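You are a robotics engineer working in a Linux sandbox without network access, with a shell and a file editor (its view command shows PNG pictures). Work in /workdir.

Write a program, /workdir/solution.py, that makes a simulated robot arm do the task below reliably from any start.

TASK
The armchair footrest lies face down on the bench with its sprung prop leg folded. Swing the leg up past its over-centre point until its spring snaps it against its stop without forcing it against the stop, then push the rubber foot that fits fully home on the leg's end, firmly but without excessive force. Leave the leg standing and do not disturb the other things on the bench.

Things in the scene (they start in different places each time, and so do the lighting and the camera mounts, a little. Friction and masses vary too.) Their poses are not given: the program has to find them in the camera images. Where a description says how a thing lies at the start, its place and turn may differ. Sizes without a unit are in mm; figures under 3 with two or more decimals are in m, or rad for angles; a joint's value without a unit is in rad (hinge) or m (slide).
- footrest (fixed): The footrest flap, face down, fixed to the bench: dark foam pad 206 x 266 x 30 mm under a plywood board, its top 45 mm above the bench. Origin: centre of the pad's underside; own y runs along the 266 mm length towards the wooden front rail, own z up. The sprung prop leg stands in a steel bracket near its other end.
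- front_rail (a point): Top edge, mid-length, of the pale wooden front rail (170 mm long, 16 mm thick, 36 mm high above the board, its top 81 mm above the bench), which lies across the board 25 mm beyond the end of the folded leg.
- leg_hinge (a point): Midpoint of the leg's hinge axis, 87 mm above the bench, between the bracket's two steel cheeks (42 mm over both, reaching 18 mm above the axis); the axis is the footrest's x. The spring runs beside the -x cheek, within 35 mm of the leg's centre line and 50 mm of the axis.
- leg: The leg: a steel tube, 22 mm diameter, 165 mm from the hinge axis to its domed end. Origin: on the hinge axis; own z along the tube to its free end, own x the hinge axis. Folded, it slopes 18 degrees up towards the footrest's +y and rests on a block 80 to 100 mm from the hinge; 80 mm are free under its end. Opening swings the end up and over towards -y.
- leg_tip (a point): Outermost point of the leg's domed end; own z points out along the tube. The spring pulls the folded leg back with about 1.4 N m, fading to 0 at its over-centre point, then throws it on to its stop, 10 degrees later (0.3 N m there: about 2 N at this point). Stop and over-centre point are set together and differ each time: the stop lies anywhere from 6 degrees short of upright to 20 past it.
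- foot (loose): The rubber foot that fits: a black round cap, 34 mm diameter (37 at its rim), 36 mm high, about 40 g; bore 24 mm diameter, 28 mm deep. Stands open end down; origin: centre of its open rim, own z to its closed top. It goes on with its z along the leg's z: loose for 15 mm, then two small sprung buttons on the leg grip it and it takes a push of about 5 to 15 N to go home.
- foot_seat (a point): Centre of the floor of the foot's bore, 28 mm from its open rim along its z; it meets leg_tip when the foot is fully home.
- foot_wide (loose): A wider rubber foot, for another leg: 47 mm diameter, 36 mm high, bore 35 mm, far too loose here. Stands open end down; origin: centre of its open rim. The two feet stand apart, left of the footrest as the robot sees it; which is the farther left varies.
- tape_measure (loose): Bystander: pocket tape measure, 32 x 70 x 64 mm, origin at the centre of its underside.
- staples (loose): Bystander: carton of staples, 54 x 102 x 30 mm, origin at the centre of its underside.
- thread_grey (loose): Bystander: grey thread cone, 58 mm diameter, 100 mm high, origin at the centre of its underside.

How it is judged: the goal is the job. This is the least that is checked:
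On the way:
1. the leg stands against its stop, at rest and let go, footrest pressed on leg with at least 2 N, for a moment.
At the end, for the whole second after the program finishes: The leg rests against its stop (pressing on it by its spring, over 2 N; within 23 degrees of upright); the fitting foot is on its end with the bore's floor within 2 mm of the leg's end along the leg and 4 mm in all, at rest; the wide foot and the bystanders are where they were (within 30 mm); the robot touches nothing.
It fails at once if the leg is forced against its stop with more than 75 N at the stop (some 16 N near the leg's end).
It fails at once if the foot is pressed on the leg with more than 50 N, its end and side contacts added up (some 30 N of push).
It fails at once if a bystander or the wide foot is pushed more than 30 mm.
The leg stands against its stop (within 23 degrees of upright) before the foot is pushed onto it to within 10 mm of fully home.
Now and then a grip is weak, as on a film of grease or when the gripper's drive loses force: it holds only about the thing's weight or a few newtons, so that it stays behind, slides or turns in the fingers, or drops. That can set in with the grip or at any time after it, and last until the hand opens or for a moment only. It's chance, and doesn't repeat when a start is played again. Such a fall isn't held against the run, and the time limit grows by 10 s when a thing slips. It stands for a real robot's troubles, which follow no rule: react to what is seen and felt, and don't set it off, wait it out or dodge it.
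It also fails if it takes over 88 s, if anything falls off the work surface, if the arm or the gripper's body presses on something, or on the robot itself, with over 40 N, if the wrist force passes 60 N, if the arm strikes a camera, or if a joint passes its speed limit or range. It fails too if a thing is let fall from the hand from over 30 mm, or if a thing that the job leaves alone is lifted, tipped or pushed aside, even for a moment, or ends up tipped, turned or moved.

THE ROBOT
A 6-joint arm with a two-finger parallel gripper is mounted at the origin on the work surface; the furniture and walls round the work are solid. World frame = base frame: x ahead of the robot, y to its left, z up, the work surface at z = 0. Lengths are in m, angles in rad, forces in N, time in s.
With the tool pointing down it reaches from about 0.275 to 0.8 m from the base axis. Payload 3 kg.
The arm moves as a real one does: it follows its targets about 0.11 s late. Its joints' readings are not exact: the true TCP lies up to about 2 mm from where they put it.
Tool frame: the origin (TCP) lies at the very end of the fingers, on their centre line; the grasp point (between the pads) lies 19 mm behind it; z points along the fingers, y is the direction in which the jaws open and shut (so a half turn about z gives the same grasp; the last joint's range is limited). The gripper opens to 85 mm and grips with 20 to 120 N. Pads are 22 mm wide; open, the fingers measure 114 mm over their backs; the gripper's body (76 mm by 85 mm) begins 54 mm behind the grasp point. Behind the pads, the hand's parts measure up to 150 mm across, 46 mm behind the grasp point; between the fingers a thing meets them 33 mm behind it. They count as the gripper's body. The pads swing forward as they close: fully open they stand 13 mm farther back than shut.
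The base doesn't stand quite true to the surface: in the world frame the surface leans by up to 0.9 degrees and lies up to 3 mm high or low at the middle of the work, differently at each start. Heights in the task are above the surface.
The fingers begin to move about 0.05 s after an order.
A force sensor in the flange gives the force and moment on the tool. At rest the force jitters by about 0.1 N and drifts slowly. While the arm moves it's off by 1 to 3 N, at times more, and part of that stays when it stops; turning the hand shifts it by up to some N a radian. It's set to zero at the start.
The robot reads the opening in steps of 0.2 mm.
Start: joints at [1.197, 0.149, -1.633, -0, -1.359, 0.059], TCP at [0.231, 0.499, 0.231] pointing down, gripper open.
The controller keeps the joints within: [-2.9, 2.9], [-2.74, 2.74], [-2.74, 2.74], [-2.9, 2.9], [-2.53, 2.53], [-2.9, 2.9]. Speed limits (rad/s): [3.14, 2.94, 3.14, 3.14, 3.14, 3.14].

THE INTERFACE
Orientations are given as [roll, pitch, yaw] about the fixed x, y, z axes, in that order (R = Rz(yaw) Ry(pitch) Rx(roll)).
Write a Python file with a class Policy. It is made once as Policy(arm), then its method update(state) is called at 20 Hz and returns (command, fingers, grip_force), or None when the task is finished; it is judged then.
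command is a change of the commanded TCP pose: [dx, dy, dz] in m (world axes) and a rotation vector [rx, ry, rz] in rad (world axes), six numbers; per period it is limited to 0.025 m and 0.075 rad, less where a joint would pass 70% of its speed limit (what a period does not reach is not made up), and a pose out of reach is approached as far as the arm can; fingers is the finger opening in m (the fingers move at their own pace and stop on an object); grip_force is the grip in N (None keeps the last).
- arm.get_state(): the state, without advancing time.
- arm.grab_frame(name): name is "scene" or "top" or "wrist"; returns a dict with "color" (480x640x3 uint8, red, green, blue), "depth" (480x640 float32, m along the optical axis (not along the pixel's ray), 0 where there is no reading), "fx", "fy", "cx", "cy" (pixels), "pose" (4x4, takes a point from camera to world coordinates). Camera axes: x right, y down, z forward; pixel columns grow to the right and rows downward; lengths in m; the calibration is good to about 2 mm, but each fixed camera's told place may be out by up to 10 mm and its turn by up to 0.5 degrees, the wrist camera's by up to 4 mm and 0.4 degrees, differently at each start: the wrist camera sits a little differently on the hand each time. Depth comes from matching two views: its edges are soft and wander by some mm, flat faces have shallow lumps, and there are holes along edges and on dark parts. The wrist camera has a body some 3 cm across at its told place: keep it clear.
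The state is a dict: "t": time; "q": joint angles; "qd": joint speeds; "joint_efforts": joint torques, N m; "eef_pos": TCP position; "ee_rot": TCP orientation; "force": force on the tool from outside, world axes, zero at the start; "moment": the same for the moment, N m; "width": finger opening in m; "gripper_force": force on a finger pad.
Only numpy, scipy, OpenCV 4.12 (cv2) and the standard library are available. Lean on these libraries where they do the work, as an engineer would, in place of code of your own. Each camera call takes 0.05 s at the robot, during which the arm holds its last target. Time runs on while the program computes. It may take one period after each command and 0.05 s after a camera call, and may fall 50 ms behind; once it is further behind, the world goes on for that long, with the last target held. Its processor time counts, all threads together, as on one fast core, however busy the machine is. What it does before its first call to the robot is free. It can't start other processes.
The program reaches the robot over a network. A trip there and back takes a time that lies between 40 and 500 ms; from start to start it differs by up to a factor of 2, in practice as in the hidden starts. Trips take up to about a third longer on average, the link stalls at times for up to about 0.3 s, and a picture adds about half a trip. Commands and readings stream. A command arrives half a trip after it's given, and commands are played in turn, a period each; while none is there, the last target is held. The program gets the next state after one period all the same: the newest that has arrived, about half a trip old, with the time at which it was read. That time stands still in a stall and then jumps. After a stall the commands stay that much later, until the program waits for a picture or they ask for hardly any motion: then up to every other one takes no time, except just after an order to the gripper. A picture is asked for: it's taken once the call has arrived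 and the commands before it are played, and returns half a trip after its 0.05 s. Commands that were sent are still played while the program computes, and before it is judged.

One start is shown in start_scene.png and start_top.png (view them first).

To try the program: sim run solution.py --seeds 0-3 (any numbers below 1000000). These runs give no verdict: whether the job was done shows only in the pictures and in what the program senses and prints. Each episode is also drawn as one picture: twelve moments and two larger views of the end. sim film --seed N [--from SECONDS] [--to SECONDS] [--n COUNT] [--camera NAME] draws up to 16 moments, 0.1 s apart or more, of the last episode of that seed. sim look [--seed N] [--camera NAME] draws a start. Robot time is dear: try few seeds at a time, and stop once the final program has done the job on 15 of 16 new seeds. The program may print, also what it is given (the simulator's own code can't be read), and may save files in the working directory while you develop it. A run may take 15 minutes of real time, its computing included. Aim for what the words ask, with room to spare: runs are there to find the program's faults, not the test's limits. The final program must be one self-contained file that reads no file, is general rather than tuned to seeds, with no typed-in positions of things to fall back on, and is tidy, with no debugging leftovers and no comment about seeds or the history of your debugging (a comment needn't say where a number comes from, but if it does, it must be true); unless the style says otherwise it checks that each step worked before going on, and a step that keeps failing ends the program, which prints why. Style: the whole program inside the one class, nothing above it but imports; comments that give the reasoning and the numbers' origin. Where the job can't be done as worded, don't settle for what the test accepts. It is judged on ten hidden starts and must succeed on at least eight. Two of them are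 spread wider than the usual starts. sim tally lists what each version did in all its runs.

View /workdir/start_scene.png

View /workdir/start_top.png

```bash
cd /workdir; ls -la; sim --help; sim run --help; sim film --help; sim look --help; nproc; python3 -c "import matplotlib; print(matplotlib.__version__)"; python3 --version
```

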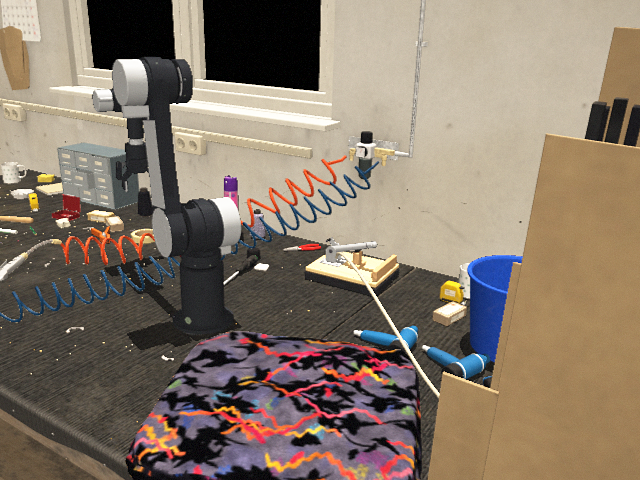

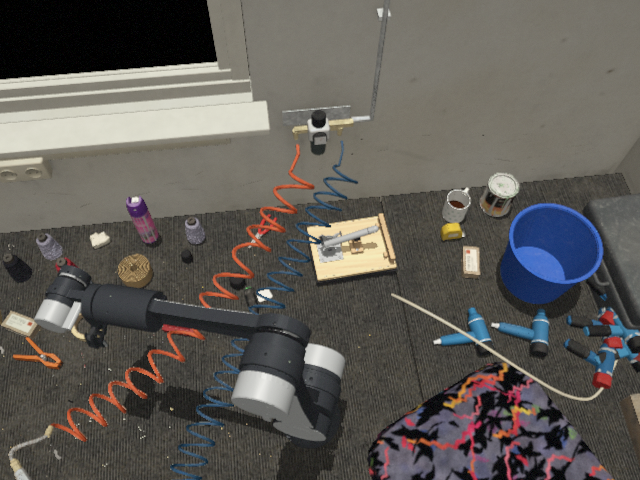

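```text
total 1044
drwxr-xr-x  3 agent agent   4096 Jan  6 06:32 .
drwxr-xr-x 23 root  root    4096 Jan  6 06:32 ..
drwxr-xr-x  2 agent agent   4096 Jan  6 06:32 pics
-rw-r--r--  1 agent agent 559563 Jan  1  1970 start_scene.png
-rw-r--r--  1 agent agent 492705 Jan  1  1970 start_top.png
usage: sim [-h] {run,look,film,tally} ...

positional arguments:
  {run,look,film,tally}

options:
  -h, --help            show this help message and exit
usage: sim run [-h] [--seeds SEEDS] [--film] program

positional arguments:
  program

options:
  -h, --help     show this help message and exit
  --seeds SEEDS
  --film
usage: sim film [-h] [--seed SEED] [--from START] [--to STOP] [--n N]
                [--camera CAMERA]

options:
  -h, --help       show this help message and exit
  --seed SEED
  --from START
  --to STOP
  --n N
  --camera CAMERA
usage: sim look [-h] [--seed SEED] [--camera CAMERA]

options:
  -h, --help       show this help message and exit
  --seed SEED
  --camera CAMERA
4
Python 3.13.15
Traceback (most recent call last):
  File "<string>", line 1, in <module>
    import matplotlib; print(matplotlib.__version__)
    ^^^^^^^^^^^^^^^^^
ModuleNotFoundError: No module named 'matplotlib'
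```

```bash
cd /workdir; cat > probe.py <<'E'
import numpy as np, pickle, time
class Policy:
    def __init__(s, arm):
        s.arm=arm; s.n=0
    def update(s, st):
        if s.n==0:
            print(st)
            d={k:s.arm.grab_frame(k) for k in ('scene','top','wrist')}
            d['st']=st
            print(s.arm.get_state()['t'])
            for k in ('scene','top','wrist'):
                print(k,{a:b for a,b in d[k].items() if a not in('color','depth')})
            pickle.dump(d,open('/workdir/d_%d.pkl'%(time.time()*1000%1e8),'wb'))
        s.n+=1
        if s.n>5: return None
        print(st['t'])
        return np.zeros(6),0.085,None
E
sim run probe.py --seeds 0-3; ls . pics; sim look --seed 1 --camera top; sim look --seed 2 --camera wrist
```

```text
seed 0: ran (2.07 s)
  peaks (forces smoothed over 0.04 s; joint_speed as a share of its limit): {'wrist_N': 0.04, 'joint_speed': 0.0}
  printed:
    {'t': 0.0, 'q': array([ 1.19689998e+00,  1.49609546e-01, -1.63353874e+00,  8.18902978e-05,
           -1.35949756e+00,  5.88946200e-02]), 'qd': array([ 0.00102774, -0.00060317, -0.00272197, -0.00056703, -0.00074759,
           -0.00034221]), 'joint_efforts': array([-5.13786983e-02, -2.55076928e+01,  2.01065722e+01, -7.10618499e-01,
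           -1.74667793e-02,  3.24907621e-03]), 'eef_pos': array([0.23054839, 0.49907714, 0.23075064]), 'ee_rot': array([-3.14157473e+00,  1.05607012e-03,  1.13798816e+00]), 'force': array([0., 0., 0.]), 'moment': array([-5.39419678e-05, -7.58980720e-04,  4.59115331e-04]), 'gripper_force': 0.0, 'width': 0.08537399999999999}
    0.4417
    scene {'fx': 595.983500590145, 'fy': 595.983500590145, 'cx': 321.2810858661023, 'cy': 245.67382990926868, 'pose': array([[ 0.51670888, -0.32362196,  0.79264163, -1.11202896],
           [-0.85518133, -0.15080795,  0.49590509, -1.10802373],
           [-0.04094912, -0.93409089, -0.35467926,  0.82408842],
           [ 0.        ,  0.        ,  0.        ,  1.        ]])}
    top {'fx': 611.5545097333173, 'fy': 611.5545097333173, 'cx': 315.7508588366621, 'cy': 243.20378842288594, 'pose': array([[-0.14174769, -0.86873212,  0.47456517, -0.38971943],
           [-0.98988855,  0.12696879, -0.06324222,  0.04548788],
           [-0.00531441, -0.47873107, -0.87794551,  1.78035357],
           [ 0.        ,  0.        ,  0.        ,  1.        ]])}
    wrist {'fx': 400.00286283173233, 'fy': 400.00286283173233, 'cx': 321.0464514788198, 'cy': 243.36021315625294, 'pose': array([[ 0.9078256 , -0.39950783, -0.12746046,  0.25787977],
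           [-0.41934399, -0.86355095, -0.28005423,  0.57417021],
           [ 0.00181525,  0.30769018, -0.95148487,  0.37243658],
           [ 0.        ,  0.        ,  0.        ,  1.        ]])}
    0.0
    0.4917
    0.55
    0.6
    0.65
seed 1: ran (1.91 s)
  peaks (forces smoothed over 0.04 s; joint_speed as a share of its limit): {'wrist_N': 0.03, 'joint_speed': 0.0}
  printed:
    {'t': 0.0, 'q': array([ 1.19691344e+00,  1.49604776e-01, -1.63354502e+00,  8.15703563e-05,
           -1.35950145e+00,  5.89009869e-02]), 'qd': array([-0.00024842,  0.00056133, -0.00187826, -0.00011946,  0.0020994 ,
            0.00166457]), 'joint_efforts': array([-3.10109591e-01, -3.44313050e+01,  2.54049610e+01, -7.28662639e-01,
            2.00305019e-02,  7.53475936e-03]), 'eef_pos': array([0.23054043, 0.4990768 , 0.23075017]), 'ee_rot': array([-3.14157537e+00,  1.06145446e-03,  1.13799531e+00]), 'force': array([0., 0., 0.]), 'moment': array([0.00879702, 0.00586434, 0.00331481]), 'gripper_force': 0.0, 'width': 0.08537399999999999}
    0.3167
    scene {'fx': 595.983500590145, 'fy': 595.983500590145, 'cx': 321.2810858661023, 'cy': 245.67382990926868, 'pose': array([[ 0.52796365, -0.31605699,  0.78826541, -1.0839263 ],
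           [-0.84919318, -0.18423116,  0.49490385, -1.08086934],
           [-0.01119477, -0.93068086, -0.3656608 ,  0.84880343],
           [ 0.        ,  0.        ,  0.        ,  1.        ]])}
    top {'fx': 611.5545097333173, 'fy': 611.5545097333173, 'cx': 315.7508588366621, 'cy': 243.20378842288594, 'pose': array([[-0.17529187, -0.87542544,  0.45044763, -0.37331903],
           [-0.98444768,  0.16126738, -0.06968204,  0.05262203],
           [-0.01164108, -0.45565682, -0.89007941,  1.7794162 ],
           [ 0.        ,  0.        ,  0.        ,  1.        ]])}
    wrist {'fx': 400.00286283173233, 'fy': 400.00286283173233, 'cx': 321.0464514788198, 'cy': 243.36021315625294, 'pose': array([[ 0.90782999, -0.39949818, -0.12745944,  0.25786959],
           [-0.41933449, -0.8635554 , -0.28005473,  0.57417262],
           [ 0.00181307,  0.30769022, -0.95148486,  0.37243713],
           [ 0.        ,  0.        ,  0.        ,  1.        ]])}
    0.0
    0.3667
    0.4167
    0.4667
    0.5167
seed 2: ran (1.97 s, 0.06 s of it while the program computed)
  peaks (forces smoothed over 0.04 s; joint_speed as a share of its limit): {'wrist_N': 0.03, 'joint_speed': 0.0}
  printed:
    {'t': 0.0, 'q': array([ 1.19690311e+00,  1.49613503e-01, -1.63353999e+00,  8.08790699e-05,
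           -1.35949845e+00,  5.89032920e-02]), 'qd': array([-0.00059605, -0.00062258,  0.00133926,  0.00091377,  0.00209841,
           -0.00152251]), 'joint_efforts': array([ 1.73127332e-02, -2.56055355e+01,  2.52650043e+01, -7.06056401e-01,
           -2.33536250e-02, -5.79249054e-03]), 'eef_pos': array([0.23054675, 0.49907681, 0.2307479 ]), 'ee_rot': array([-3.14157609e+00,  1.06210493e-03,  1.13798282e+00]), 'force': array([0., 0., 0.]), 'moment': array([-0.00013504,  0.00127801,  0.00096374]), 'gripper_force': 0.0, 'width': 0.08537399999999999}
    0.3833
    scene {'fx': 595.983500590145, 'fy': 595.983500590145, 'cx': 321.2810858661023, 'cy': 245.67382990926868, 'pose': array([[ 0.52880102, -0.30204597,  0.79318202, -1.12037522],
           [-0.84871197, -0.17983159,  0.49734152, -1.10678613],
           [-0.00758082, -0.93617778, -0.35144516,  0.81865372],
           [ 0.        ,  0.        ,  0.        ,  1.        ]])}
    top {'fx': 611.5545097333173, 'fy': 611.5545097333173, 'cx': 315.7508588366621, 'cy': 243.20378842288594, 'pose': array([[-0.16455489, -0.86502825,  0.47397027, -0.41032925],
           [-0.98598365,  0.15766744, -0.05456384,  0.02298262],
           [-0.02753042, -0.47630569, -0.87884866,  1.80019368],
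           [ 0.        ,  0.        ,  0.        ,  1.        ]])}
    wrist {'fx': 400.00286283173233, 'fy': 400.00286283173233, 'cx': 321.0464514788198, 'cy': 243.36021315625294, 'pose': array([[ 0.90782448, -0.3995103 , -0.12746073,  0.25787206],
           [-0.41934642, -0.86354997, -0.28005363,  0.57417581],
           [ 0.0018156 ,  0.30768974, -0.95148501,  0.37242969],
           [ 0.        ,  0.        ,  0.        ,  1.        ]])}
    0.0
    0.4333
    0.475
    0.5333
    0.575
seed 3: ran (2.05 s, 0.13 s of it while the program computed)
  peaks (forces smoothed over 0.04 s; joint_speed as a share of its limit): {'wrist_N': 0.02, 'joint_speed': 0.0}
  printed:
    {'t': 0.0, 'q': array([ 1.19688705e+00,  1.49612332e-01, -1.63354280e+00,  7.75532380e-05,
           -1.35949291e+00,  5.88998892e-02]), 'qd': array([-0.00101191,  0.00125329,  0.00011949,  0.0011041 , -0.00035016,
           -0.00084217]), 'joint_efforts': array([ 3.48101827e-01, -3.49935929e+01,  2.00915377e+01, -6.67829055e-01,
           -1.67951738e-02, -1.18001110e-03]), 'eef_pos': array([0.23055597, 0.49907335, 0.23074732]), 'ee_rot': array([-3.14157910e+00,  1.05802426e-03,  1.13797086e+00]), 'force': array([0., 0., 0.]), 'moment': array([-0.0069254 ,  0.00108471,  0.00527941]), 'gripper_force': 0.0, 'width': 0.08537399999999999}
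    0.4583
    scene {'fx': 595.983500590145, 'fy': 595.983500590145, 'cx': 321.2810858661023, 'cy': 245.67382990926868, 'pose': array([[ 0.54433921, -0.27263265,  0.79332608, -1.11958882],
           [-0.83829363, -0.21169587,  0.50244269, -1.08916227],
           [ 0.03096157, -0.93853945, -0.34378057,  0.80789212],
           [ 0.        ,  0.        ,  0.        ,  1.        ]])}
    top {'fx': 611.5545097333173, 'fy': 611.5545097333173, 'cx': 315.7508588366621, 'cy': 243.20378842288594, 'pose': array([[-0.14349142, -0.86672407,  0.47770242, -0.41742568],
           [-0.98963033,  0.12882667, -0.06352551,  0.03382545],
           [-0.00648172, -0.48186417, -0.87622195,  1.7806931 ],
           [ 0.        ,  0.        ,  0.        ,  1.        ]])}
    wrist {'fx': 400.00286283173233, 'fy': 400.00286283173233, 'cx': 321.0464514788198, 'cy': 243.36021315625294, 'pose': array([[ 0.90781898, -0.39952252, -0.12746162,  0.25788729],
           [-0.41935832, -0.86354438, -0.28005305,  0.57416882],
           [ 0.00181874,  0.30768956, -0.95148506,  0.37243546],
           [ 0.        ,  0.        ,  0.        ,  1.        ]])}
    0.0
    0.5083
    0.55
    0.6083
    0.6583
seed 0 drawn, picture: /workdir/pics/film_4_0.png
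seed 1 drawn, picture: /workdir/pics/film_4_1.png
seed 2 drawn, picture: /workdir/pics/film_4_2.png
seed 3 drawn, picture: /workdir/pics/film_4_3.png
4 run
.:
d_17179510.pkl
d_17179519.pkl
d_17179563.pkl
d_17180234.pkl
pics
probe.py
start_scene.png
start_top.png

pics:
film_4_0.png
film_4_1.png
film_4_2.png
film_4_3.png
picture: /workdir/pics/look_1.png
picture: /workdir/pics/look_2.png
```

```bash
cd /workdir; cat > viz.py <<'E'
import numpy as np, cv2, pickle, glob
def cloud(f):
    d=f['depth']; v,u=np.mgrid[:480,:640]
    P=np.stack([(u-f['cx'])/f['fx']*d,(v-f['cy'])/f['fy']*d,d],-1)
    return P@f['pose'][:3,:3].T+f['pose'][:3,3]
def hmap(f,lo=-0.02,hi=0.16):
    z=cloud(f)[...,2]
    im=cv2.applyColorMap(np.clip((z-lo)/(hi-lo)*255,0,255).astype(np.uint8),cv2.COLORMAP_TURBO)
    im[f['depth']==0]=0
    return im
def ortho(f,z0=0.03,x=(0.1,0.9),y=(-0.6,0.7),r=0.0015):
    X,Y=np.meshgrid(np.arange(x[1],x[0],-r),np.arange(y[1],y[0],-r),indexing='ij')
    P=(np.stack([X,Y,X*0+z0],-1)-f['pose'][:3,3])@f['pose'][:3,:3]
    u=(P[...,0]/P[...,2]*f['fx']+f['cx']).astype('f4');v=(P[...,1]/P[...,2]*f['fy']+f['cy']).astype('f4')
    return cv2.remap(f['color'][...,::-1],u,v,cv2.INTER_CUBIC),cv2.remap(hmap(f),u,v,cv2.INTER_NEAREST)
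E
python3 -c "
from viz import *
ims=[]
for p in sorted(glob.glob('d_*.pkl')):
    d=pickle.load(open(p,'rb')); a,b=ortho(d['top']); ims.append(np.hstack([a,b]))
cv2.imwrite('a.png',np.vstack(ims[:2]));cv2.imwrite('b.png',np.vstack(ims[2:]))
cv2.imwrite('c.png',np.hstack([d['wrist']['color'][...,::-1],hmap(d['wrist'])]))
from scipy.spatial.transform import Rotation as R
T=np.eye(4);T[:3,:3]=R.from_euler('xyz',d['st']['ee_rot']).as_matrix();T[:3,3]=d['st']['eef_pos']
print(np.linalg.inv(T)@d['wrist']['pose'])
"
```

View /workdir/a.png

View /workdir/b.png

View /workdir/c.png

View /workdir/pics/film_4_0.png

```text
[[ 8.44106713e-05 -9.51811693e-01 -3.06683050e-01  7.94843119e-02]
 [ 9.99998318e-01 -4.81616836e-04  1.76996761e-03 -6.68883023e-03]
 [-1.83237959e-03 -3.06682684e-01  9.51810051e-01 -1.41772225e-01]
 [ 0.00000000e+00  0.00000000e+00  0.00000000e+00  1.00000000e+00]]
```

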